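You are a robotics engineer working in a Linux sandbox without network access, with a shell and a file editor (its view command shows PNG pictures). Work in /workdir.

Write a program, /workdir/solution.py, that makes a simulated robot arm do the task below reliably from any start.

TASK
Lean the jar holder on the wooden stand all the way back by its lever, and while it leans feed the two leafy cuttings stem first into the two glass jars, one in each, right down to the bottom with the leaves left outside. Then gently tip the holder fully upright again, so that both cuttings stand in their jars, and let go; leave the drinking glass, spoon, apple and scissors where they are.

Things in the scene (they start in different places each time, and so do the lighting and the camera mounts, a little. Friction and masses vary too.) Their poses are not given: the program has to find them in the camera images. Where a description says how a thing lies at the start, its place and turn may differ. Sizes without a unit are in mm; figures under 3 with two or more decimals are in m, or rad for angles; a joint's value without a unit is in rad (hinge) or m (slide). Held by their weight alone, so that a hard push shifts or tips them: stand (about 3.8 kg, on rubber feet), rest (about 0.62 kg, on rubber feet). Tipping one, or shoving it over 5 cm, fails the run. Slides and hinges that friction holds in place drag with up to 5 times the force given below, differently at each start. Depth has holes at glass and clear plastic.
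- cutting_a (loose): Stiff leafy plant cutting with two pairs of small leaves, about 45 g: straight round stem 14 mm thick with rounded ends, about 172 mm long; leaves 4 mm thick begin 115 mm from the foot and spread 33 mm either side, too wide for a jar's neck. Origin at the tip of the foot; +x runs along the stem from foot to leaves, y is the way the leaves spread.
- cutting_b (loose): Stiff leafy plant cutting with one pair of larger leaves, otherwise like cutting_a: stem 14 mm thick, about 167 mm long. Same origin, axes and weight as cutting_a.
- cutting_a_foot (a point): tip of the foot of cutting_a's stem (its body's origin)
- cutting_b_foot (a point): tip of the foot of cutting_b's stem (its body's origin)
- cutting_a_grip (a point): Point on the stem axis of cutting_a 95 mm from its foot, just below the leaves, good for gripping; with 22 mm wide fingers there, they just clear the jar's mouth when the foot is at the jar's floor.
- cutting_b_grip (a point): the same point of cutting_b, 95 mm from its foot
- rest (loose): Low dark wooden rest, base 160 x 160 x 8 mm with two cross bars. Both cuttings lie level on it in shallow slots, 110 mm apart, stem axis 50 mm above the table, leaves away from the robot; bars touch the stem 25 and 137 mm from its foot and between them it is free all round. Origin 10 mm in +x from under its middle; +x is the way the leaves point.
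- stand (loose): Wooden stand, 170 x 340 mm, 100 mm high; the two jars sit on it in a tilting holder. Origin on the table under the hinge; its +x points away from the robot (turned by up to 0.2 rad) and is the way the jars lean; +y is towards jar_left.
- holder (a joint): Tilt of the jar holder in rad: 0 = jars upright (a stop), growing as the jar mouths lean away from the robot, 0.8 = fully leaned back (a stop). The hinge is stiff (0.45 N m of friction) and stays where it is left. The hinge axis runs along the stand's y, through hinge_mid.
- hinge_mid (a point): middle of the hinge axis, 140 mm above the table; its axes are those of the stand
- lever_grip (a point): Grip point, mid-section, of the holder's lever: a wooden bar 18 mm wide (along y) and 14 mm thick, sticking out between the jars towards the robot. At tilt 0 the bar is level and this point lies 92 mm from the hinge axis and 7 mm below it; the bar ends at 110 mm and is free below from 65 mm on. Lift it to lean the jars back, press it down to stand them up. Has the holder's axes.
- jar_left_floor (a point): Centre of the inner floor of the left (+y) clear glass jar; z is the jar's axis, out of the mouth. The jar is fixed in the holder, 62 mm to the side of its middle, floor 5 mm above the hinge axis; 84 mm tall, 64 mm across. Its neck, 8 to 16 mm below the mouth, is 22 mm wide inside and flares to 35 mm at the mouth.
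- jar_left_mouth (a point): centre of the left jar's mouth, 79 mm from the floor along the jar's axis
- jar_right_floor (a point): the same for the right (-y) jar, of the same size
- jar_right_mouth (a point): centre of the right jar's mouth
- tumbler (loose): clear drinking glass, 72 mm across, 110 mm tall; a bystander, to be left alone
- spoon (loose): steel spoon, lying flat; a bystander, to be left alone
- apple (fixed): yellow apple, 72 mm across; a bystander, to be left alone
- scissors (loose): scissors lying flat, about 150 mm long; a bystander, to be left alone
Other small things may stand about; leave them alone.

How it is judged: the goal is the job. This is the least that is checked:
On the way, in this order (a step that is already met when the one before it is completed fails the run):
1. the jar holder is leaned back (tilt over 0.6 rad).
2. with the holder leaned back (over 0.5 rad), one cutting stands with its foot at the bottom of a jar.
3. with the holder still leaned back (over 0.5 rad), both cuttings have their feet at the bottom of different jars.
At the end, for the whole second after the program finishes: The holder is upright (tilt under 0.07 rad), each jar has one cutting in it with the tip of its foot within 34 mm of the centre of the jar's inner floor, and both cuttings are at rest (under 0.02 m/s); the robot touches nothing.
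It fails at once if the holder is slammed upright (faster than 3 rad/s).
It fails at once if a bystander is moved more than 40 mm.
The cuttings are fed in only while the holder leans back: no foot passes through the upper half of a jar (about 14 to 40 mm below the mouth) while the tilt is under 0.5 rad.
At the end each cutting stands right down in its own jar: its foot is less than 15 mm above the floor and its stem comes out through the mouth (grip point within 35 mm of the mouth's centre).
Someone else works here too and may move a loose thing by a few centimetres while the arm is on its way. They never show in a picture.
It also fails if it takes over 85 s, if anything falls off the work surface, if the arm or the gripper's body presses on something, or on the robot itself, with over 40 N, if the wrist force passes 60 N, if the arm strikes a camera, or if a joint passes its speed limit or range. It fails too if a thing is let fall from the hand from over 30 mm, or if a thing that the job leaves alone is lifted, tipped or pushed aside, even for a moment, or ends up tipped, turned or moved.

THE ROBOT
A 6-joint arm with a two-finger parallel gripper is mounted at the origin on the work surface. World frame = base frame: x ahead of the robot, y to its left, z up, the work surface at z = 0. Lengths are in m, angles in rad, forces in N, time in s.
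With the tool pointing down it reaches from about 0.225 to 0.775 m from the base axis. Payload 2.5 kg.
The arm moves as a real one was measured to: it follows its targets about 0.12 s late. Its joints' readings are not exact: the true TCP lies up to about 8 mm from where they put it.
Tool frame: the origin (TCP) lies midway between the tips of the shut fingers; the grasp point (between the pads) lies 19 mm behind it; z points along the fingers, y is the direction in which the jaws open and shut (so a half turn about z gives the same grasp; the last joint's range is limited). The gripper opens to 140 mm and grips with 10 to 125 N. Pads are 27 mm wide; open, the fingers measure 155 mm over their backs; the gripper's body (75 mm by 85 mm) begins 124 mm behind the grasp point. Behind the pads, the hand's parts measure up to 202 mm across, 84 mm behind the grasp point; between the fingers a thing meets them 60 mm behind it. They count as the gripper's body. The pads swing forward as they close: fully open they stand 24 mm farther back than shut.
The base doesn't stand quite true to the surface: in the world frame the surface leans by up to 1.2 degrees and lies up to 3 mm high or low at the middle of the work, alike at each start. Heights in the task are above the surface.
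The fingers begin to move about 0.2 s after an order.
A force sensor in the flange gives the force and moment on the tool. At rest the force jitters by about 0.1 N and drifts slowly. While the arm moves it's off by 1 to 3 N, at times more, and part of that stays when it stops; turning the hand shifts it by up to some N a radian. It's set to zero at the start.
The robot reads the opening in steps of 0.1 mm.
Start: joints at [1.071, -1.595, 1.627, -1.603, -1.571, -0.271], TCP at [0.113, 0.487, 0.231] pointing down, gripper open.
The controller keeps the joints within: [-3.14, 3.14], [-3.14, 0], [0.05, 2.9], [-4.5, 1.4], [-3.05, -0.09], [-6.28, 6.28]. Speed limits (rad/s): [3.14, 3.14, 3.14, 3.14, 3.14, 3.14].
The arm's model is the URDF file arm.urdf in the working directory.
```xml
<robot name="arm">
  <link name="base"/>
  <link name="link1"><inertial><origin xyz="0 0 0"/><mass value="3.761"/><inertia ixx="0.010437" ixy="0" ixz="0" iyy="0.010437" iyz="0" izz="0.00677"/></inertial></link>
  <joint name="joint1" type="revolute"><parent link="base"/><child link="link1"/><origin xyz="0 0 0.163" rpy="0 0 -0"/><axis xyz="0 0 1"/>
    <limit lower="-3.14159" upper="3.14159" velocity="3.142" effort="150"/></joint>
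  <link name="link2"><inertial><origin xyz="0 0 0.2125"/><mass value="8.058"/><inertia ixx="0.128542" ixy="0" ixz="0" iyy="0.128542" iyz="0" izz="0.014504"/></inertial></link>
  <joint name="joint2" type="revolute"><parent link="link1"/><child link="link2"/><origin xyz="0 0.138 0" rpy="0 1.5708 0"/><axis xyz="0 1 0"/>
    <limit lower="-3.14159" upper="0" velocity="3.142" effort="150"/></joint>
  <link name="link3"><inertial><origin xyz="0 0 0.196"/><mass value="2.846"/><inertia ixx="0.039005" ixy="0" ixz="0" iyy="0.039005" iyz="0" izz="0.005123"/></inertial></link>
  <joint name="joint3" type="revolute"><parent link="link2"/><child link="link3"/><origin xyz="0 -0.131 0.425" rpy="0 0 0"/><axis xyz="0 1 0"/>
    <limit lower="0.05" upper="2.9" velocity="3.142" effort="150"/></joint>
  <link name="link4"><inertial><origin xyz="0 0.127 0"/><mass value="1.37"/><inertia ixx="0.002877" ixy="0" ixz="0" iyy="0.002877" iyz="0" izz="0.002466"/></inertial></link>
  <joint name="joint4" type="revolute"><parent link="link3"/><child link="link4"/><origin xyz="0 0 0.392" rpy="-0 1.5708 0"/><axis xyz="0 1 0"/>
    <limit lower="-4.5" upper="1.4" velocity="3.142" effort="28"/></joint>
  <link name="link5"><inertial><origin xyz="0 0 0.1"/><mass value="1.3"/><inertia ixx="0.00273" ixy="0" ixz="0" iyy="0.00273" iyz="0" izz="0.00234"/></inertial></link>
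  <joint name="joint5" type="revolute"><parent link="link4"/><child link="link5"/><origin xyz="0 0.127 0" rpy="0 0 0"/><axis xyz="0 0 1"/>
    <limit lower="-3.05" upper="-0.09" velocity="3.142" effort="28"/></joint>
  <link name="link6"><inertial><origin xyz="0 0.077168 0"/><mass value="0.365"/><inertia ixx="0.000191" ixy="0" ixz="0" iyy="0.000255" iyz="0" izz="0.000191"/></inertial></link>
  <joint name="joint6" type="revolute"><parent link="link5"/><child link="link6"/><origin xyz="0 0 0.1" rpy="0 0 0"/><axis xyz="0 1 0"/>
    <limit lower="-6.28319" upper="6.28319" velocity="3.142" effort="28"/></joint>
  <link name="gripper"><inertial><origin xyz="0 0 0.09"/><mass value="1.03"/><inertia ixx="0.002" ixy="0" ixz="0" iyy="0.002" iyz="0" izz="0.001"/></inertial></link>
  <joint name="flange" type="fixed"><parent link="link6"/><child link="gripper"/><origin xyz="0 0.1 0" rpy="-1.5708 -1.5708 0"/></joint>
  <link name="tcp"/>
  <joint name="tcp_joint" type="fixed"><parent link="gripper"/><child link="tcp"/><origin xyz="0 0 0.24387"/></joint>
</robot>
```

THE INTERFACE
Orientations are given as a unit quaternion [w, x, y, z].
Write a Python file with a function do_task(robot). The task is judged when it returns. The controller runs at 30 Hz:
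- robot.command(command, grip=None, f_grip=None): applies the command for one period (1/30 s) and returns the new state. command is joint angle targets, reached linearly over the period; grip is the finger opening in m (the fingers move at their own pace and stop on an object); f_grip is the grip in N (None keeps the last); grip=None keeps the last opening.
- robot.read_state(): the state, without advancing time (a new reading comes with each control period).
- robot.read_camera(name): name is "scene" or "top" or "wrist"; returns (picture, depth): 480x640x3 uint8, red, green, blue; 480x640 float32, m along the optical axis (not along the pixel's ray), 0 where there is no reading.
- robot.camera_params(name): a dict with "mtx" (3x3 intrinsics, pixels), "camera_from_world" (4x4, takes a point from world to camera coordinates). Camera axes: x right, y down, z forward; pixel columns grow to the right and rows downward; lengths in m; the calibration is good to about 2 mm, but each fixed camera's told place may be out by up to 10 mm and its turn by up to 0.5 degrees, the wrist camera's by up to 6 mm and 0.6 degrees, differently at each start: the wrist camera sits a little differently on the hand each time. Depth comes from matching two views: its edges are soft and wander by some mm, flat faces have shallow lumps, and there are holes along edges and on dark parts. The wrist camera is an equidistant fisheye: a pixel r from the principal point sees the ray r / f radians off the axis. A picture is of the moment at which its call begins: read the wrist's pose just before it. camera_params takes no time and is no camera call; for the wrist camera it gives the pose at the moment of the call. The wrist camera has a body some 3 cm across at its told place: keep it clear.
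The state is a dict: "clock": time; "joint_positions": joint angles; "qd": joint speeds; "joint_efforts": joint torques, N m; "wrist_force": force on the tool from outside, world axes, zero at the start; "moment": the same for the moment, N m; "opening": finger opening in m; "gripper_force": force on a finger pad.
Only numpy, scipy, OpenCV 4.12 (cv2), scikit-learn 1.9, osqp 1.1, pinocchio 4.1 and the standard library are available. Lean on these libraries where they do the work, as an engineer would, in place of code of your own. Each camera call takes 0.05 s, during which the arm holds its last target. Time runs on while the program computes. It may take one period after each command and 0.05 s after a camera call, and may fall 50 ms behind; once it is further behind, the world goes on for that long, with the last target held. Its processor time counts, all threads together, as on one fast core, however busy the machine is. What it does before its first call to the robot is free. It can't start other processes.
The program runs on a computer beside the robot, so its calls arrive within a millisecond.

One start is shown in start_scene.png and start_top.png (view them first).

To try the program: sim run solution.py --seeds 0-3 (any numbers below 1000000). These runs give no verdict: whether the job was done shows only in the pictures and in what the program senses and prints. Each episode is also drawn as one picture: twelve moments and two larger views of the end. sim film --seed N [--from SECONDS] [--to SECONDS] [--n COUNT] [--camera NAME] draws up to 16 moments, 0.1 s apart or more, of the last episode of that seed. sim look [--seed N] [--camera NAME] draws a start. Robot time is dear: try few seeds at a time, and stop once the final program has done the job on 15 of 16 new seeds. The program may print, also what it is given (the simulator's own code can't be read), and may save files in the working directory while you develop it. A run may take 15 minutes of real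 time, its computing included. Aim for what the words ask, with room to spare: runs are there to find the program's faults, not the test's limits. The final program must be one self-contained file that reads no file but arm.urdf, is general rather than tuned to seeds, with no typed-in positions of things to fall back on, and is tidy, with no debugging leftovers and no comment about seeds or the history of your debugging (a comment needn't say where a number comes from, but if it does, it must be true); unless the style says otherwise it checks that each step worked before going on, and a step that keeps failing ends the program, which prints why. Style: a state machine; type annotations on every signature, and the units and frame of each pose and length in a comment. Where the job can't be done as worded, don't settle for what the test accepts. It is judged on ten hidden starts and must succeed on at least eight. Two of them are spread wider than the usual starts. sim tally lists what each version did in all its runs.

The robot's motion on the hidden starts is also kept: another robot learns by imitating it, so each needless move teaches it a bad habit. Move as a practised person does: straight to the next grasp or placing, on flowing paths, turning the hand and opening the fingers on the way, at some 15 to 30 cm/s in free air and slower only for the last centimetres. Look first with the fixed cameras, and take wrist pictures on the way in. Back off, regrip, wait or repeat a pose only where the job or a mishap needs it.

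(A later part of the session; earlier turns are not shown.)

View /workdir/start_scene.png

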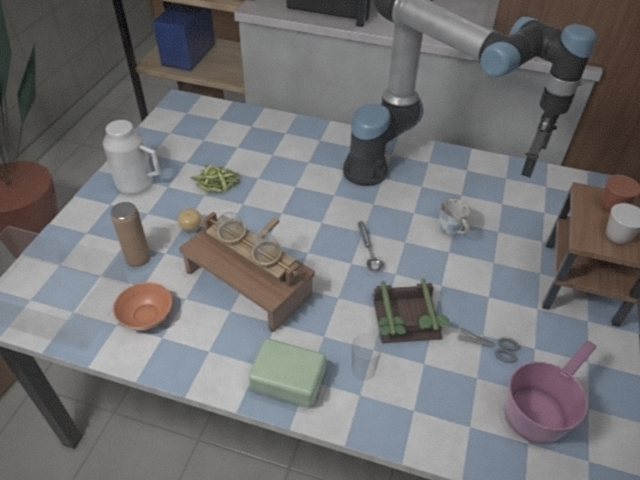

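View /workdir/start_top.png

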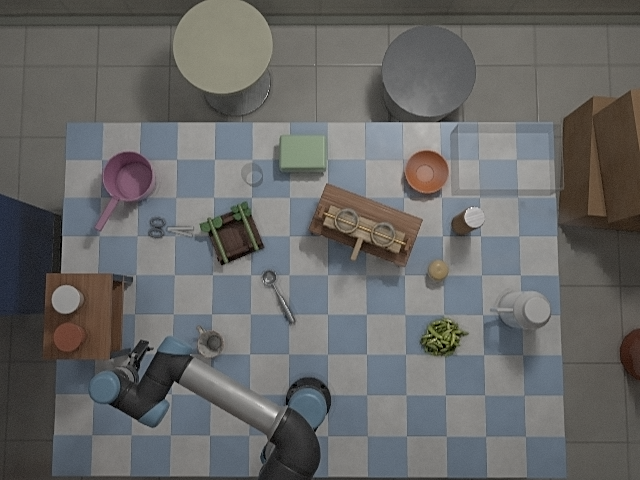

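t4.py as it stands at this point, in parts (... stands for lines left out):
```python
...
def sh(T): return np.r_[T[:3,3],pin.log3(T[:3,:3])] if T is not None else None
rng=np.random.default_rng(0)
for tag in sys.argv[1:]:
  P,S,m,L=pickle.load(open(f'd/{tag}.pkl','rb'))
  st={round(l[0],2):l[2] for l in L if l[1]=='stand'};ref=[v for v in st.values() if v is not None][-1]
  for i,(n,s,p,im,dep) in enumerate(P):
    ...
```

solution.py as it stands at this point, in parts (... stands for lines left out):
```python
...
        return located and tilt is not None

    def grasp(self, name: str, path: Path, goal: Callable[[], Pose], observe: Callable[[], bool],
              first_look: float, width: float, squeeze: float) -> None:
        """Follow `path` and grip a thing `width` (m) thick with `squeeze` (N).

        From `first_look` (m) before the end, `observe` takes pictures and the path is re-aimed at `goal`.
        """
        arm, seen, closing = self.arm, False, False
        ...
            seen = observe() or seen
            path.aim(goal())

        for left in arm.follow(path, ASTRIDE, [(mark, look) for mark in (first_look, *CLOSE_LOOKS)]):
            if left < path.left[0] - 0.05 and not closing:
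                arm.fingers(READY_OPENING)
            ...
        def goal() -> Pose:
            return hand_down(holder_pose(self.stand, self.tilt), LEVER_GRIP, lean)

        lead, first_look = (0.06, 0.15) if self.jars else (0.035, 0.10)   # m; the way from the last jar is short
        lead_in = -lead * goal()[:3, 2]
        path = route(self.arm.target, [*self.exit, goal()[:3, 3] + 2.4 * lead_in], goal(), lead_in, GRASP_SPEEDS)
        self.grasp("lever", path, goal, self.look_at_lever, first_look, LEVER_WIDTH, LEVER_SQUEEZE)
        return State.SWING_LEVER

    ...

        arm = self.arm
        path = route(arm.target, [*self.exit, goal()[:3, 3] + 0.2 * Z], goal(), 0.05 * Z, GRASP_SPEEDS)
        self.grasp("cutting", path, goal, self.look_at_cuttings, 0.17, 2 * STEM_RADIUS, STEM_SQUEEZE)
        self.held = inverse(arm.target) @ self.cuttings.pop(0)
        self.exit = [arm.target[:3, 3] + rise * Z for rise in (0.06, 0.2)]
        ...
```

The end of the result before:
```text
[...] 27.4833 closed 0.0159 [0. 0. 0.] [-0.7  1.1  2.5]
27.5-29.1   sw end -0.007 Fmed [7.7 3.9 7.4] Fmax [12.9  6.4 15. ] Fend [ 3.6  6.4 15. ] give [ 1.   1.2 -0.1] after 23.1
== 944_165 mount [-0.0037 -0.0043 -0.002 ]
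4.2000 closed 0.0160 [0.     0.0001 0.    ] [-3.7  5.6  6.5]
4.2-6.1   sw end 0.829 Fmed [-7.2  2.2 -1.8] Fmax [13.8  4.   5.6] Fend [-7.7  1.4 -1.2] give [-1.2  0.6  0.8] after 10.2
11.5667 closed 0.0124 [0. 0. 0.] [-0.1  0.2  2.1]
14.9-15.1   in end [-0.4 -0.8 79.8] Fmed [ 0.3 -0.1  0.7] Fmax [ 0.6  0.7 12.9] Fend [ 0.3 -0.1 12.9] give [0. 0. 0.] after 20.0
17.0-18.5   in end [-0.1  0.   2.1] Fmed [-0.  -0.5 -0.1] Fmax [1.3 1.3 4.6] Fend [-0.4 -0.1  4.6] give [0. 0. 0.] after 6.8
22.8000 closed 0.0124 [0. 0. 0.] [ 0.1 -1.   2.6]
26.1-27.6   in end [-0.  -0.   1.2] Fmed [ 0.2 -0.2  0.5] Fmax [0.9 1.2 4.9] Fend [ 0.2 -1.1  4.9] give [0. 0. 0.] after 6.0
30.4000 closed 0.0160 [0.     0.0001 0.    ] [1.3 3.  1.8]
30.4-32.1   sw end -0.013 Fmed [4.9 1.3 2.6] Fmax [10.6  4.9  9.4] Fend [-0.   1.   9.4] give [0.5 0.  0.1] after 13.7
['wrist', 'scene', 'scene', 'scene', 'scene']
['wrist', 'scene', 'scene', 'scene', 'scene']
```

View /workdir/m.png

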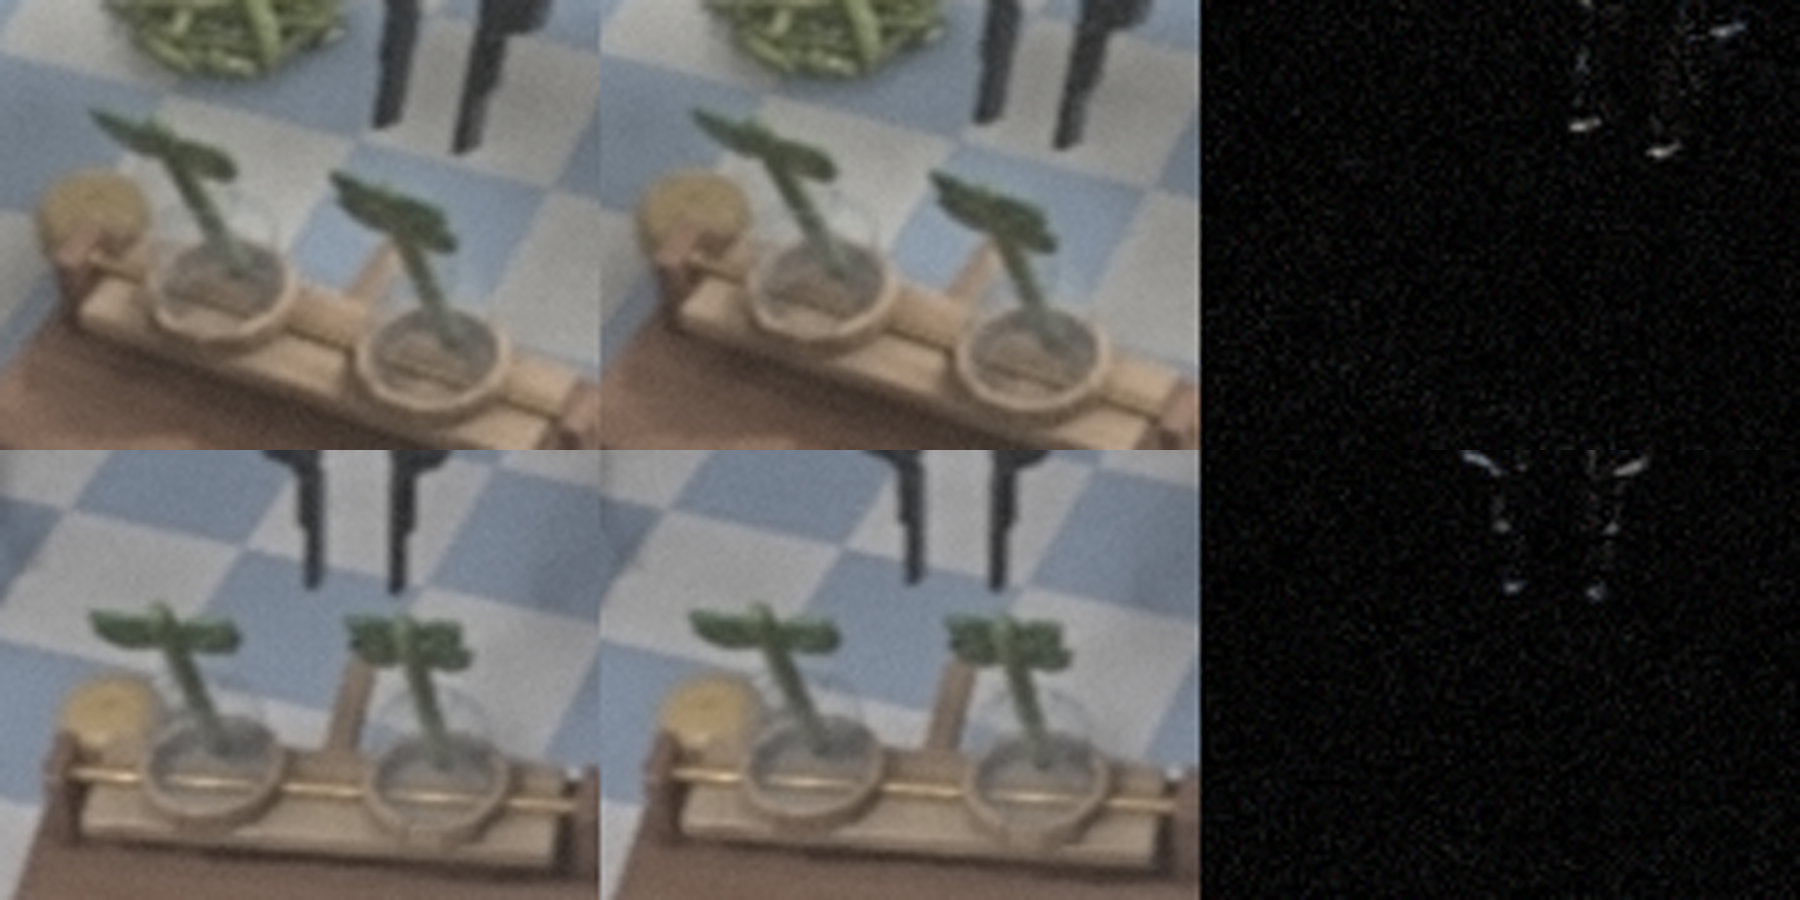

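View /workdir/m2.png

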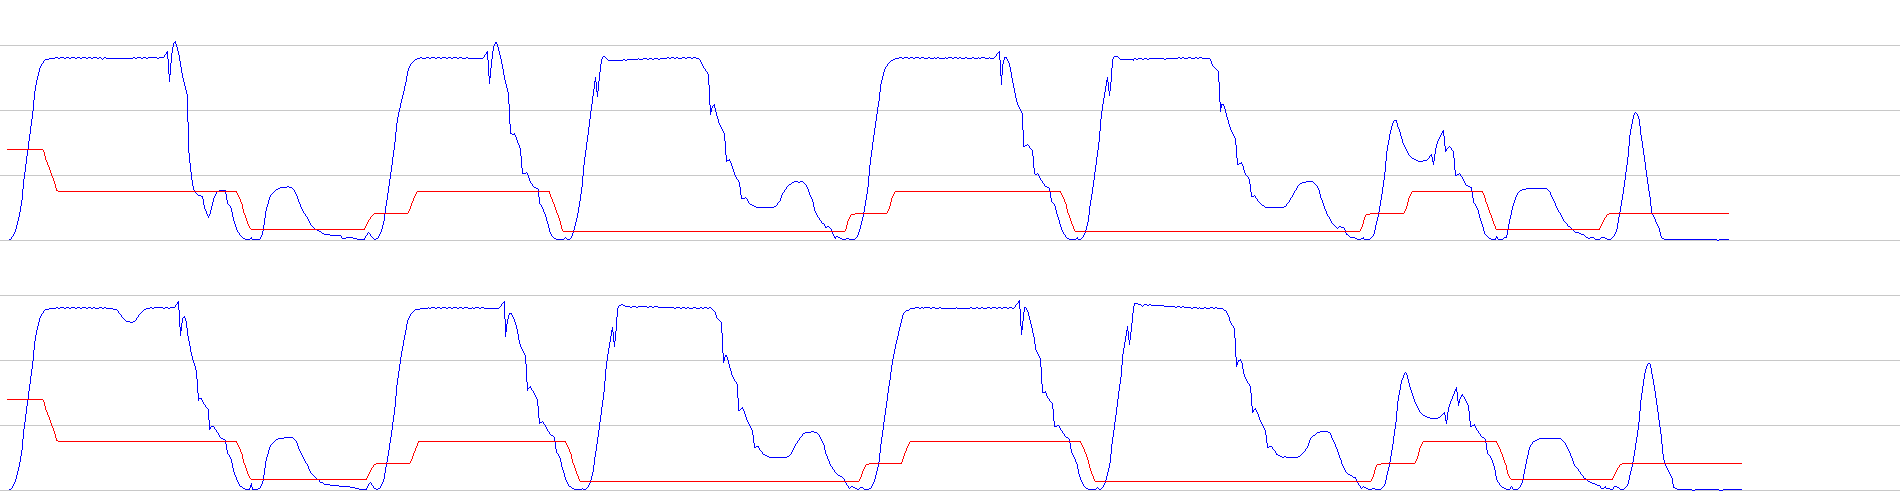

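```bash
cd /workdir; python3 - <<'E'
exec(open('ed.py').read())
rep("first_look: float, width","early_looks: Sequence[float], width")
rep("From `first_look` (m) before the end, `observe` takes pictures and the path is re-aimed at `goal`.","At `early_looks` (m of path left) and again close up, `observe` takes a picture and the path\n        is re-aimed at `goal`, in case the thing has been moved.")
rep("(first_look, *CLOSE_LOOKS)","(*early_looks, *CLOSE_LOOKS)")
rep("        lead, first_look = (0.06, 0.15) if self.jars else (0.035, 0.10)   # m; the way from the last jar is short","        lead, looks = (0.06, [0.17, 0.115]) if self.jars else (0.035, [0.10])   # m; the way from a jar is short")
rep("self.look_at_lever, first_look,","self.look_at_lever, looks,");rep("self.look_at_cuttings, 0.17,","self.look_at_cuttings, [0.17],")
save()
E
python3 mk.py; python3 dry2.py | uniq -c | head -2; sed -n '1,/^# ---.* the job/p' solution.py; python3 - 608_470 941_656 <<'E'
exec(open('t4.py').read().split('rng=')[0])
rows=[]
for tag in sys.argv[1:]:
    P,S,m,L=pickle.load(open(f'd/{tag}.pkl','rb'));ref=[l[2] for l in L if l[1]=='stand' and l[2] is not None][-1]
    v=V(*P[-1][2:],fish=False);u=v.project(apply(ref,[0,0,.22])).astype(int);o=cv2.resize(v.colour[u[1]-45:u[1]+45,u[0]-60:u[0]+60,::-1],None,fx=8,fy=8,interpolation=cv2.INTER_CUBIC)
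    a=np.linspace(0,6.28,30)
    for sd in(-1,1):
        J=jar_pose(ref,0,sd);d=unit(np.array([.025,0,.065]))
        for pts,c in ((np.c_[.036*np.cos(a),.036*np.sin(a),.01+0*a],(0,255,255)),(np.array([-.022,0,0])+np.array([0,.115,.17])[:,None]*d,(0,0,255))):
            for w in v.project(apply(J,pts)): cv2.circle(o,tuple(np.int32((w-u+[60,45])*8+3.5).tolist()),3,c,-1)
    rows.append(o)
cv2.imwrite('m.png',np.hstack(rows))
E
```

View /workdir/m.png

```text
     40 Both cuttings stand in the upright jars.
      1 ('take_lever', 2) [[0.041, 0.011, 0.67, -0.18, -0.23], [0.041, 0.011, 0.68, -0.22, -0.27]] 0.011
"""Lean the jar holder back, feed a cutting into each jar, and stand the holder up again.

Units are m, rad, s and N throughout. A Pose is a 4x4 transform; unless a comment says otherwise,
poses and points are in the world (robot base) frame. The other frames are:
  hand     axes of the tool, origin at the grasp point; the wrist camera is on its +x side
  stand    origin on the table under the hinge, +x the way the jars lean, +z up
  holder   origin in the middle of the hinge, +z along the jars, lever along -x
  cutting  origin at the tip of the foot, +x along the stem, +z up as it lies on the rest
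"""
from __future__ import annotations

from collections import Counter
from dataclasses import dataclass
from enum import Enum, auto
from typing import Any, Callable, Iterator, Sequence

import cv2
import numpy as np
import pinocchio as pin
from scipy.interpolate import BSpline
from scipy.ndimage import gaussian_filter1d, minimum_filter1d
from scipy.optimize import least_squares

Array = np.ndarray
Pose = np.ndarray
Look = tuple[float, Callable[[], None]]   # path length left (m) at which to take a picture, and how

cv2.setNumThreads(1)
X, Y, Z = np.eye(3)

# Robot
PERIOD = 1 / 30            # s
CAMERA_TIME = 0.05         # s
GRASP_BEHIND_TCP = 0.019   # m, along the tool's z
PAD_OUTLINE = 0.013        # m, hand |x| of the pads' rounded sides as the camera sees them
OPEN_PAD_TIP = -0.005      # m, hand z of the pads' tips when fully open

# Stand and holder
SLAB_NEAR, SLAB_FAR = -0.064, 0.104   # m, stand x of the top board's rounded edges
SLAB_SIDE = 0.1685                    # m, stand |y| of its ends
SLAB_UNDER, SLAB_TOP = 0.084, 0.100   # m, stand z of its faces
HINGE_HEIGHT = 0.140                  # m, stand z
FULL_TILT = 0.8                       # rad
LEVER_GRIP = np.array([-0.092, 0.0, -0.007])   # m, holder frame
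LEVER_WIDTH = 0.018                   # m
JAR_SIDE = 0.062                      # m, holder |y| of the jars' axes
JAR_FLOOR = 0.005                     # m, holder z
JAR_DEPTH = 0.079                     # m, from floor to mouth

# Cuttings
STEM_RADIUS = 0.007     # m
STEM_HEIGHT = 0.050     # m, axis above the table on the rest
STEM_SPACING = 0.110    # m, between the two on the rest
STEM_GRIP = 0.098       # m, cutting x: the pads clear both the leaves and the jar's mouth
GREEN = 0.085           # least greenness of a stem or leaf

# Motion
FREE_SPEED = 0.28       # m/s
ACCELERATION = 0.7      # m/s^2
TURN_SPEED = 1.1        # rad/s, of the hand
TURN_AFTER = 0.02       # m of path before the hand starts to turn
JOINT_SPEED = 2.3       # rad/s
CRUISE_RADIUS = 0.45    # m, from the base axis
CRUISE_HEIGHT = 0.36    # m, world z that draws the first move well over the jars
GRASP_SPEEDS = ((0.0, 0.06), (0.03, 0.10), (0.12, FREE_SPEED))   # (m of path left, m/s)
FEED_SPEEDS = ((0.009, 0.018), (0.022, 0.09), (0.055, 0.09), (0.068, 0.05), (0.092, 0.05),
               (0.12, 0.12), (0.22, FREE_SPEED))

# Handling
READY_OPENING = 0.075   # m, on the way to a grasp
RELEASE_OPENING = 0.04  # m
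ASTRIDE = 0.028         # m of path left when the fingertips come level with what they grasp
CLOSE_LOOKS = (0.07, 0.04, 0.011)   # m of path left at the last pictures before a grasp
LEVER_LEANS = ((0.42, 0.2), (0.52, 0.45), (0.60, 0.45), (0.74, 0.8))   # (m from base to stand, rad)
LEVER_SQUEEZE = 55.0    # N
STEM_SQUEEZE = 25.0     # N
OVERSWING = 0.03        # rad, how far past the holder's stop the hand may feel for it
OVERFEED = 0.005        # m, how far past the jar's floor the foot may feel for it
STOP_FORCE = 3.0        # N, beyond the hinge's drag
SEAT_FORCE = 3.0        # N
BUMP_FORCE = 10.0       # N
JAM_FORCE = 40.0        # N
ATTEMPTS = 3


class StepFailed(Exception):
    """A step did not work; `resume` is the state to try next, if not the same one."""

    def __init__(self, reason: str, resume: State | None = None) -> None:
        super().__init__(reason)
        self.resume = resume


# ---------------------------------------------------------------- geometry

def pose(position: Sequence[float] = (0, 0, 0), turn: Sequence[float] = (0, 0, 0)) -> Pose:
    """Pose from a position (m) and a rotation vector (rad), both in the parent frame."""
    result = np.eye(4)
    result[:3, :3] = pin.exp3(np.asarray(turn, float))
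    result[:3, 3] = position
    return result


def apply(frame: Pose, points: Array | Sequence[float]) -> Array:
    """Points (m) given in `frame`, expressed in its parent."""
    return np.asarray(points) @ frame[:3, :3].T + frame[:3, 3]


def inverse(frame: Pose) -> Pose:
    return np.linalg.inv(frame)


def unit(vectors: Array) -> Array:
    return vectors / np.linalg.norm(vectors, axis=-1, keepdims=True)


def ease(share: Array | float) -> Array:
    """Smooth step from 0 to 1."""
    share = np.clip(share, 0.0, 1.0)
    return share * share * (3 - 2 * share)


def grid(xs: Array, ys: Array, z: float) -> Array:
    """Points (m) of a level grid; rows follow ys and columns xs."""
    x, y = np.meshgrid(xs, ys)
    return np.stack([x, y, np.full_like(x, z)], -1)


def holder_pose(stand: Pose, tilt: float) -> Pose:
    """The holder's frame at `tilt` (rad)."""
    return stand @ pose(HINGE_HEIGHT * Z, tilt * Y)


def jar_pose(stand: Pose, tilt: float, side: int) -> Pose:
    """Centre of the inner floor of the left (1) or right (-1) jar, with the holder's axes."""
    return holder_pose(stand, tilt) @ pose((0, side * JAR_SIDE, JAR_FLOOR))


# ---------------------------------------------------------------- pictures

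@dataclass
class View:
    """One colour and depth picture with its camera."""
    colour: Array
    depth: Array      # m, along the optical axis
    intrinsics: Array
    camera: Pose
    fisheye: bool

    def project(self, points: Array) -> Array:
        """Pixels of points (m)."""
        local = apply(inverse(self.camera), points)
        radius = np.hypot(local[..., 0], local[..., 1]) + 1e-9
        scale = np.arctan2(radius, local[..., 2]) / radius if self.fisheye else 1 / local[..., 2]
        return local[..., :2] * (scale * self.intrinsics[0, 0])[..., None] + self.intrinsics[:2, 2]

    def sample(self, image: Array, points: Array, method: int = cv2.INTER_LINEAR) -> Array:
        """Values of `image` at a 2-D array of points (m); 0 outside the picture."""
        return cv2.remap(image, self.project(points).astype(np.float32), None, method)

    def surface(self, points: Array) -> Array:
        """Where the rays through `points` meet the measured surface (m); NaN at holes."""
        depth = self.sample(self.depth, points, cv2.INTER_NEAREST)
        rays = points - self.camera[:3, 3]
        scale = np.where(depth > 0, depth, np.nan) / (rays @ self.camera[:3, 2])
        return self.camera[:3, 3] + rays * scale[..., None]

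    def distance(self, points: Array) -> Array:
        """Distances (m) of points from the camera."""
        return np.linalg.norm(points - self.camera[:3, 3], axis=-1)

    def greenness(self, points: Array) -> Array:
        """How far green exceeds a blend of red and blue, as a share of green; warm or cool light cancels."""
        red, green, blue = np.moveaxis(self.sample(self.colour, points).astype(np.float32), -1, 0)
        return (green - 0.6 * red - 0.4 * blue) / (green + 15)


def find_table(view: View) -> Pose:
    """The table's frame: the world frame, raised and leaned to lie in the surface."""
    points = view.surface(grid(np.arange(0.0, 0.8, 0.015), np.arange(-0.6, 0.6, 0.015), 0.0)).reshape(-1, 3)
    terms = np.c_[points[:, :2], np.ones(len(points))]
    plane = np.zeros(3)
    for band in (0.025, 0.012, 0.006, 0.004):
        flat = np.abs(points[:, 2] - terms @ plane) < band
        if flat.sum() < 200:
            raise StepFailed("the table is not in view")
        plane = np.linalg.lstsq(terms[flat], points[flat, 2], rcond=None)[0]
    return pose(plane[2] * Z, (plane[1], -plane[0], 0))


def match_from_above(view: View, table: Pose, evidence: Callable[[Array], Array], height: float,
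                     shape: Callable[[Array, Array], Array], radius: float) -> tuple[Pose, float]:
    """Best pose on the table, and its score up to 1, for a template at `height` (m).

    `evidence` rates points from 0 to 1; `shape` weighs (x, y) in the thing's frame within `radius` (m).
    """
    cell = 0.005   # m
    xs, ys = np.arange(0.1, 1.02, cell), np.arange(-0.7, 0.7, cell)
    image = evidence(apply(table, grid(xs, ys, height))).astype(np.float32)
    half = round(radius / cell)
    x, y = np.meshgrid(*2 * [cell * np.arange(-half, half + 1)])
    found = []
    for yaw in np.arange(-0.9, 0.91, 0.075):
        template = shape(x * np.cos(yaw) + y * np.sin(yaw), y * np.cos(yaw) - x * np.sin(yaw)).astype(np.float32)
        _, score, _, (column, row) = cv2.minMaxLoc(cv2.matchTemplate(image, template, cv2.TM_CCORR))
        found.append((table @ pose((xs[column + half], ys[row + half], 0), yaw * Z), score / template.clip(0).sum()))
    return max(found, key=lambda match: match[1])


def spot_stand(view: View, table: Pose) -> Pose:
    """Rough stand pose from the top camera: a raised board with lower ground all round."""
    def raised(points: Array) -> Array:
        height = apply(inverse(table), view.surface(points))[..., 2]
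        return np.where(np.isnan(height), 0.5, (height > 0.06) & (height < 0.2))

    def board(x: Array, y: Array) -> Array:
        outside = np.maximum(np.maximum(SLAB_NEAR - x, x - SLAB_FAR), np.abs(y) - SLAB_SIDE)
        return 2.0 * (outside < 0) - (outside < 0.025)

    stand, score = match_from_above(view, table, raised, SLAB_TOP, board, 0.22)
    if score < 0.6:
        raise StepFailed("the top camera does not show the stand")
    return stand


def spot_cuttings(view: View, table: Pose) -> list[Pose]:
    """Rough poses of the right and left cutting from the top camera: two green lines, none between."""
    def green(points: Array) -> Array:
        return np.clip(view.greenness(points) / (2 * GREEN), 0, 1)

    def stems(x: Array, y: Array) -> Array:
        lines = (np.abs(x) < 0.085) & (np.abs(np.abs(y) - STEM_SPACING / 2) < 0.008)
        return lines - 0.5 * ((np.abs(x + 0.03) < 0.055) & (np.abs(y) < 0.035))

    middle, score = match_from_above(view, table, green, STEM_HEIGHT, stems, 0.12)
    if score < 0.3:
        raise StepFailed("the top camera does not show the cuttings")
    return [middle @ pose((-0.085, side * STEM_SPACING / 2, STEM_HEIGHT)) for side in (-1, 1)]


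def edge(start: Sequence[float], end: Sequence[float], outward: Array, count: int) -> Array:
    """Samples of a straight edge of a model, each as (point in m, direction, outward direction)."""
    points = np.linspace(start, end, count)
    return np.stack(np.broadcast_arrays(points, unit(points[-1] - points[0]), outward), 1)


def trace_outline(view: View, frame: Pose, edges: Array, reach: int, gap: float,
                  mix: Sequence[float]) -> tuple[Array, Array]:
    """Which samples of a model at `frame` show an outline within `reach` pixels, and the rays to it.

    Depth picks the place where the model's face ends and the ground behind it lies more than
    `gap` (m) farther; there the sharpest fall in the `mix` of red, green and blue gives the exact position.
    """
    margin = 7   # pixels, wider than the blur of a depth edge
    eye = view.camera[:3, 3]
    points, outward = apply(frame, edges[:, 0]), edges[:, 2] @ frame[:3, :3].T
    per_pixel = 1e-3 / np.linalg.norm(view.project(points + 1e-3 * outward) - view.project(points), axis=1)
    step = outward * per_pixel[:, None]
    lines = points[:, None] + step[:, None] * np.arange(-reach - margin, reach + margin + 1)[:, None]
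    behind = view.distance(view.surface(lines)) - view.distance(lines)
    ends = (np.abs(behind[:, :-2 * margin]) < gap) & (behind[:, 2 * margin:] > gap)
    change = -gaussian_filter1d(view.sample(view.colour, lines) @ np.asarray(mix, float), 1.2, axis=1, order=1)
    rows = np.arange(len(edges))
    best = np.argmax(change[:, margin:-margin] * ends, axis=1)
    before, peak, after = (change[rows, best + margin + shift] for shift in (-1, 0, 1))
    seen = ends[rows, best] & (peak > 1.2) & (peak >= np.maximum(before, after))
    fraction = 0.5 * (after - before) / np.maximum(2 * peak - before - after, 1e-6)
    hits = lines[rows, best + margin] + step * fraction[:, None]
    return seen, unit(hits[seen] - eye)


def outline_misses(frame: Pose, edges: Array, eye: Array, rays: Array) -> Array:
    """Signed distances (m) between the rays from `eye` and the edges of a model at `frame`."""
    across = unit(np.cross(rays, edges[:, 1] @ frame[:3, :3].T))
    return np.sum((apply(frame, edges[:, 0]) - eye) * across, axis=1)


def calibrate_wrist(view: View, hand: Pose, opening: float) -> tuple[Pose, float]:
    """Corrections to the wrist camera's pose (camera frame) and depth scale, from pads fully open at `opening` (m)."""
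    parts = []
    for y in (-opening / 2, opening / 2):
        parts.append(edge((-0.011, y, OPEN_PAD_TIP), (0.011, y, OPEN_PAD_TIP), Z, 16))
        parts.append(edge((-PAD_OUTLINE, y, OPEN_PAD_TIP - 0.004), (-PAD_OUTLINE, y, OPEN_PAD_TIP - 0.03), -X, 8))
        parts.append(edge((PAD_OUTLINE, y * 1.02, OPEN_PAD_TIP), (PAD_OUTLINE, y * 1.06, OPEN_PAD_TIP), X, 12))
    edges = np.concatenate(parts)
    shift, eye = np.zeros(4), view.camera[:3, 3]

    def pads(change: Array) -> Pose:
        return hand @ pose(change[:3], change[3] * Z)

    for reach in (18, 8, 4):
        seen, rays = trace_outline(view, pads(shift), edges, reach, 0.08, (-0.3, -0.4, -0.3))
        fit = least_squares(lambda s: np.r_[outline_misses(pads(s), edges[seen], eye, rays), 0.05 * s],
                            shift, loss="soft_l1", f_scale=3e-4)
        shift = fit.x
    if np.sum(np.abs(fit.fun[:-4]) < 6e-4) < len(edges) / 2:
        raise StepFailed("the wrist camera does not show the finger pads")
    across, along = np.meshgrid(np.linspace(-0.007, 0.007, 10), np.linspace(-0.05, -0.018, 20))
    scales = []
    for y in (-opening / 2, opening / 2):
        face = apply(pads(shift), np.stack([across, np.full_like(across, y), along], -1))
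        scales.append(np.nanmedian(view.distance(face) / view.distance(view.surface(face))))
    scale = float(np.clip(np.nan_to_num(np.mean(scales), nan=1.0), 0.99, 1.01))
    return inverse(view.camera) @ hand @ inverse(pads(shift)) @ view.camera, scale


def level_stand(view: View, stand: Pose, band: float) -> Pose:
    """`stand` raised and leaned to fit the depth, within `band` (m), of its top board and the table."""
    board = grid(np.linspace(SLAB_NEAR, SLAB_FAR, 24)[1:-1], np.linspace(-SLAB_SIDE, SLAB_SIDE, 44)[1:-1], SLAB_TOP)
    ground = grid(np.linspace(-0.35, 0.35, 36), np.linspace(-0.4, 0.4, 40), 0.0)
    terms, rises = [0.01 * np.eye(3)], [np.zeros(3)]
< truncated lines 314-336 >
...   # from outside, the leg hides the outline
                y = side * SLAB_SIDE
                parts.append(edge((SLAB_NEAR + 0.004, y, SLAB_TOP), (SLAB_FAR - 0.004, y, SLAB_TOP), side * Y, 60))
        edges = np.concatenate(parts)
        seen, rays = trace_outline(view, stand, edges, reach, 0.025, (1, -1, 0))
        edges = edges[seen]
        if len(edges) < 20:
            return None
        fit = least_squares(
            lambda s: np.r_[outline_misses(stand @ pose((s[0], s[1], 0), s[2] * Z), edges, eye, rays), 0.01 * s],
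            np.zeros(3), loss="soft_l1", f_scale=1.5e-3, x_scale=(0.01, 0.01, 0.1), xtol=1e-3, max_nfev=15)
        stand = stand @ pose((fit.x[0], fit.x[1], 0), fit.x[2] * Z)
    along_long, along_ends = np.abs(edges[np.abs(fit.fun[:-3]) < 0.0025, 2, :2]).sum(0)
    return stand if along_long >= 14 and along_ends >= 8 else None


def measure_tilt(view: View, stand: Pose) -> float | None:
    """Holder tilt (rad) at which the lever's top face best matches a wrist picture; None if none does."""
    face = grid(np.linspace(-0.102, -0.045, 20), np.linspace(-0.003, 0.003, 3), 0.0).reshape(-1, 3)
    points = np.array([apply(holder_pose(stand, tilt), face) for tilt in np.arange(-0.05, FULL_TILT + 0.1, 0.025)])
    surface = view.surface(points)
    colour = view.sample(view.colour, points).astype(float)
    agree = (np.linalg.norm(surface - points, axis=-1) < 0.004) & (colour[..., 0] > 1.15 * colour[..., 2])
    best = np.argmax(agree.sum(1))
    if agree[best].sum() < 20:
        return None
    local = apply(inverse(holder_pose(stand, 0.0)), surface[best, agree[best]])
    return float(np.median(np.arctan2(local[:, 2], -local[:, 0])))


def locate_cuttings(view: View, guess: Pose, reach: tuple[float, float], length: float) -> list[Pose]:
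    """Cuttings within `reach` (m, along and across) of `guess`, right to left, fitted over `length` (m) of stem."""
    cell = 0.001   # m
    area = grid(np.arange(-reach[0], length + reach[0], cell), np.arange(-reach[1], reach[1], cell), 0.0)
    green = view.greenness(apply(guess, area)) > GREEN
    _, labels, stats, _ = cv2.connectedComponentsWithStats(green.astype(np.uint8))
    blobs = np.flatnonzero(stats[1:, cv2.CC_STAT_AREA] > 400) + 1
    stems = [fit_stem(view, guess, area[labels == label], length) for label in blobs]
    return sorted((stem for stem in stems if stem is not None), key=lambda stem: stem[:3, 3] @ guess[:3, 1])


def cutting_shows(view: View, jar: Pose) -> bool:
    """Whether a fixed camera's depth shows something standing out of the jar whose floor is at `jar`."""
    span = np.linspace(-0.05, 0.05, 26)
    points = np.concatenate([grid(span, span, JAR_DEPTH + rise) for rise in (0.04, 0.06, 0.08)])
    found = apply(inverse(jar), view.surface(apply(jar, points)))
    return bool(np.mean((np.hypot(found[..., 0], found[..., 1]) < 0.06) & (found[..., 2] > JAR_DEPTH)) > 0.02)


def fit_stem(view: View, frame: Pose, blob: Array, length: float) -> Pose | None:
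    """Cutting pose from a green blob (points in m, in the xy plane of `frame`); None if it is no stem."""
    eye = apply(inverse(frame), view.camera[:3, 3])
    along = X
    for _ in range(3):
        distance = blob @ along
        distance -= distance.min()
        shaft = blob[(distance > 0.012) & (distance < length)]
        if len(shaft) < 300:
            return None
        middle = shaft.mean(0)
        spread, axes = np.linalg.eigh(np.cov(shaft.T))
        along = axes[:, 2] * np.sign(axes[0, 2])
    width, extent = np.sqrt(12 * spread[1:])
    if not (0.010 < width < 0.020 and extent > 0.7 * (length - 0.012)):
        return None
    # Depth along the middle of the outline gives the height of the axis, and slides it along the rays.
    spine = middle + np.linspace(-0.45, 0.45, 40)[None, :, None] * extent * along
    skin = apply(inverse(frame), view.surface(apply(frame, spine)))[0]
    skin = skin[np.abs(skin[:, 2]) < 0.035]
    if len(skin) < 20:
        return None
    sight = unit(middle - eye)
    axis = skin + STEM_RADIUS * sight / np.linalg.norm(np.cross(sight, along))
    fitted = cv2.fitLine(axis.astype(np.float32), cv2.DIST_L1, 0, 1e-4, 1e-4).ravel().astype(float)
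    direction = fitted[:3] * np.sign(fitted[0])
    end = middle + along * (np.partition((blob - middle) @ along, 2)[2] - 0.0005)
    ball = end + along * STEM_RADIUS / np.linalg.norm(np.cross(unit(end - eye), along))
    reach = np.linalg.lstsq(np.c_[direction, eye - ball], eye - fitted[3:], rcond=None)[0][0]
    stem = pose(fitted[3:] + (reach - STEM_RADIUS) * direction)
    side = unit(np.cross(Z, direction))
    stem[:3, :3] = np.c_[direction, side, np.cross(direction, side)]
    return frame @ stem


# ---------------------------------------------------------------- motion

class Path:
    """A timed hand path, whose end can be re-aimed while it is being followed."""

    def __init__(self, poses: Array, limits: Array, weights: Array) -> None:
        """`poses` of the hand, with a speed limit (m/s) and a share of any change of goal for each."""
        self.poses, self.weights = poses, weights
        gaps = np.maximum(np.linalg.norm(np.diff(poses[:, :3, 3], axis=0), axis=1), 1e-6)
        self.turns = np.array([pin.log3(a[:3, :3].T @ b[:3, :3]) for a, b in zip(poses, poses[1:])])
        self.left = np.r_[np.cumsum(gaps[::-1])[::-1], 0.0]   # m, to the end
        heading = np.diff(poses[:, :3, 3], axis=0) / gaps[:, None]
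        bend = np.linalg.norm(np.gradient(heading, axis=0), axis=1) / gaps + 1e-6   # 1/m
        twist = np.linalg.norm(self.turns, axis=1) / gaps + 1e-6   # rad/m
        cap = np.minimum(TURN_SPEED / twist, np.sqrt(2 * ACCELERATION / bend))   # m/s
        speed = np.minimum(limits, np.r_[0.0, minimum_filter1d(cap, 3)[1:], 0.0])
        for i, gap in enumerate(gaps):
            speed[i + 1] = min(speed[i + 1], np.sqrt(speed[i] ** 2 + 2 * ACCELERATION * gap))
        for i, gap in reversed(list(enumerate(gaps))):
            speed[i] = min(speed[i], np.sqrt(speed[i + 1] ** 2 + 2 * ACCELERATION * gap))
        times = np.r_[0.0, np.cumsum(2 * gaps / (speed[1:] + speed[:-1]))]
        self.times = np.arange(0.0, times[-1] + 0.16, 0.01)   # s
        self.marks = gaussian_filter1d(np.interp(self.times - 0.08, times, np.arange(len(poses))), 4.0, mode="nearest")
        self.marks = (self.marks - self.marks[0]) * (len(gaps) / (self.marks[-1] - self.marks[0]))
        self.wanted = np.zeros(6)         # change of goal: shift (m) and rotation vector (rad) about it
        self.eased = np.zeros((2, 6))     # the same after one and two smoothing stages

    def aim(self, goal: Pose) -> None:
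        """Make the path end at the hand pose `goal`."""
        end = self.poses[-1]
        self.wanted = np.r_[goal[:3, 3] - end[:3, 3], pin.log3(goal[:3, :3] @ end[:3, :3].T)]

    def settle(self) -> None:
        """Ease toward the latest goal for one period."""
        self.eased[0] += 0.28 * (self.wanted - self.eased[0])
        self.eased[1] += 0.28 * (self.eased[0] - self.eased[1])

    @property
    def lag(self) -> float:
        """How far (m) the path's end still is from the latest goal; a turn counts at a radius of 5 cm."""
        return float(np.linalg.norm((self.wanted - self.eased[1]) * [1, 1, 1, 0.05, 0.05, 0.05]))

    def at(self, time: float) -> tuple[Pose, float]:
        """Hand pose at `time` (s), and the length of path (m) left."""
        mark = np.interp(time, self.times, self.marks)
        i = min(int(mark), len(self.turns) - 1)
        share = mark - i
        hand = self.poses[i] @ pose(turn=share * self.turns[i])
        hand[:3, 3] += share * (self.poses[i + 1, :3, 3] - hand[:3, 3])
        left, weight = (values[i] + share * (values[i + 1] - values[i]) for values in (self.left, self.weights))
        change, end = weight * self.eased[1], self.poses[-1, :3, 3]
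        return pose(end + change[:3], change[3:]) @ pose(-end) @ hand, float(left)


def route(start: Pose, via: Sequence[Array], goal: Pose, lead_in: Array, speeds: Sequence[tuple[float, float]]) -> Path:
    """A curve from `start`, drawn toward the `via` points (m), ending on a straight line into `goal`.

    The line starts at the offset `lead_in` (m) from the goal. The hand turns on the curve, once it
    is clear of the start. `speeds` pairs lengths left (m, rising) with speed limits (m/s).
    """
    end = goal[:3, 3]
    control = np.array([start[:3, 3], *via, end + lead_in])
    degree = min(3, len(control) - 1)
    knots = np.r_[np.zeros(degree), np.linspace(0, 1, len(control) - degree + 1), np.ones(degree)]
    dense = np.vstack([BSpline(knots, control, degree)(np.linspace(0, 1, 300)), end])
    run = np.r_[0.0, np.cumsum(np.linalg.norm(np.diff(dense, axis=0), axis=1))]
    done = np.linspace(0.0, run[-1], max(int(run[-1] / 0.003), 10))
    points = np.stack([np.interp(done, run, dense[:, k]) for k in range(3)], 1)
    turn = pin.log3(start[:3, :3].T @ goal[:3, :3])
    shares = ease((done - TURN_AFTER) / max(run[-2] - TURN_AFTER, 1e-3))
    poses = np.array([start @ pose(turn=share * turn) for share in shares])
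    poses[:, :3, 3] = points
    return Path(poses, np.interp(run[-1] - done, *zip(*speeds)), ease(done / max(0.6 * run[-2], 1e-3)))


class Arm:
    """The robot, driven by hand poses."""

    def __init__(self, robot: Any) -> None:
        self.robot = robot
        self.model = pin.buildModelFromUrdf("arm.urdf")
        self.data = self.model.createData()
        self.tcp = self.model.getFrameId("tcp")
        self.state = robot.read_state()
        self.joints = np.array(self.state["joint_positions"])   # rad, last commanded
        self.target = self.hand_at(self.joints)                  # last commanded hand pose
        self.give = np.zeros(3)           # m, offset from the present path that eases contact forces
        self.zero = np.zeros(3)           # N, force reading without contact
        self.mount = np.eye(4)            # correction to the wrist camera's told pose, camera frame
        self.depth_scale = 1.0            # correction to its depth
        self.opening: float | None = None   # m, as ordered
        self.squeeze: float | None = None   # N, as ordered

    def hand_at(self, joints: Array) -> Pose:
        """Hand pose at joint angles (rad)."""
        pin.framesForwardKinematics(self.model, self.data, np.asarray(joints))
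        return self.data.oMf[self.tcp].homogeneous @ pose(-GRASP_BEHIND_TCP * Z)

    @property
    def hand(self) -> Pose:
        """Measured hand pose."""
        return self.hand_at(self.state["joint_positions"])

    @property
    def force(self) -> Array:
        """Contact force (N) on the hand since the last tare, world axes."""
        return np.asarray(self.state["wrist_force"]) - self.zero

    def tare(self) -> None:
        self.zero = np.array(self.state["wrist_force"])

    def fingers(self, opening: float, squeeze: float | None = None) -> None:
        """Order an opening (m) and a grip (N), sent with the following steps."""
        self.opening, self.squeeze = opening, squeeze

    def view(self, name: str) -> View:
        """Take a picture; `state` is then of the same moment."""
        self.state = self.robot.read_state()
        told = self.robot.camera_params(name)
        colour, depth = self.robot.read_camera(name)
        camera, intrinsics = inverse(np.asarray(told["camera_from_world"])), np.asarray(told["mtx"])
        if name == "wrist":
            return View(colour, depth * self.depth_scale, intrinsics, camera @ self.mount, fisheye=True)
        return View(colour, depth, intrinsics, camera, fisheye=False)

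    def solve(self, hand: Pose) -> Array:
        """Joint angles (rad) for a hand pose near the last commanded one."""
        joints, tcp = self.joints.copy(), pin.SE3(hand @ pose(GRASP_BEHIND_TCP * Z))
        for _ in range(20):
            pin.framesForwardKinematics(self.model, self.data, joints)
            error = pin.log6(self.data.oMf[self.tcp].actInv(tcp)).vector
            if np.linalg.norm(error) < 1e-5:
                if np.all((joints > self.model.lowerPositionLimit) & (joints < self.model.upperPositionLimit)):
                    return joints
                break
            jacobian = pin.computeFrameJacobian(self.model, self.data, joints, self.tcp)
            joints += np.linalg.solve(jacobian.T @ jacobian + 1e-6 * np.eye(6), jacobian.T @ error)
        raise StepFailed("the pose is out of the arm's reach")

    def step(self, hand: Pose) -> float:
        """Command a hand pose for one period; returns the share of the way that joint speed allows."""
        change = self.solve(hand) - self.joints
        share = min(1.0, JOINT_SPEED * PERIOD / (np.abs(change).max() + 1e-9))
        self.joints = self.joints + share * change
        self.target = self.hand_at(self.joints)
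        self.state = self.robot.command(self.joints, grip=self.opening, f_grip=self.squeeze)
        return share

    def follow(self, path: Path, tight: float = 0.0, looks: Sequence[Look] = ()) -> Iterator[float]:
        """Move along `path`, yielding the length left (m) after each period.

        If the goal moves, the hand gets in line with it before the last `tight` (m). The target stands
        still during each of the `looks`, so it hurries just before and after to keep the hand flowing.
        """
        self.give = np.zeros(3)
        looks = sorted(looks, key=lambda look: look[0])
        time, left, share, owed = 0.0, path.left[0], 1.0, 0.0
        while time < path.times[-1] or path.lag > 5e-4 or share < 1:
            look = None
            while looks and left <= looks[-1][0]:
                look = looks.pop()[1]
            hurry = CAMERA_TIME / 2 if look else 0.0
            path.settle()
            pace = share ** 3 * np.clip(2.0 - 3.0 * path.lag / max(left - tight, 0.004), 0.0, 1.0)
            time += pace * (PERIOD + hurry + owed)
            owed = hurry
            hand, left = path.at(time)
            share = self.step(pose(self.give) @ hand)
            if look:
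                look()
            yield left

    def hold(self, seconds: float) -> Iterator[None]:
        """Keep the hand in place for up to `seconds`, yielding after each period."""
        hand, self.give = self.target, np.zeros(3)
        for _ in range(round(seconds / PERIOD)):
            self.step(pose(self.give) @ hand)
            yield

    def halt(self) -> None:
        """Stop where the hand is now, rather than at the target that it trails."""
        self.step(self.hand)

    def comply(self, axis: Array, slack: float, gain: float) -> None:
        """Give way along a world `axis` to force beyond `slack` (N), at `gain` (m/s per N)."""
        push = self.force @ axis
        speed = np.clip(gain * (push - np.clip(push, -slack, slack)), -0.02, 0.02)
        self.give = self.give + speed * PERIOD * axis


# ---------------------------------------------------------------- the job
```

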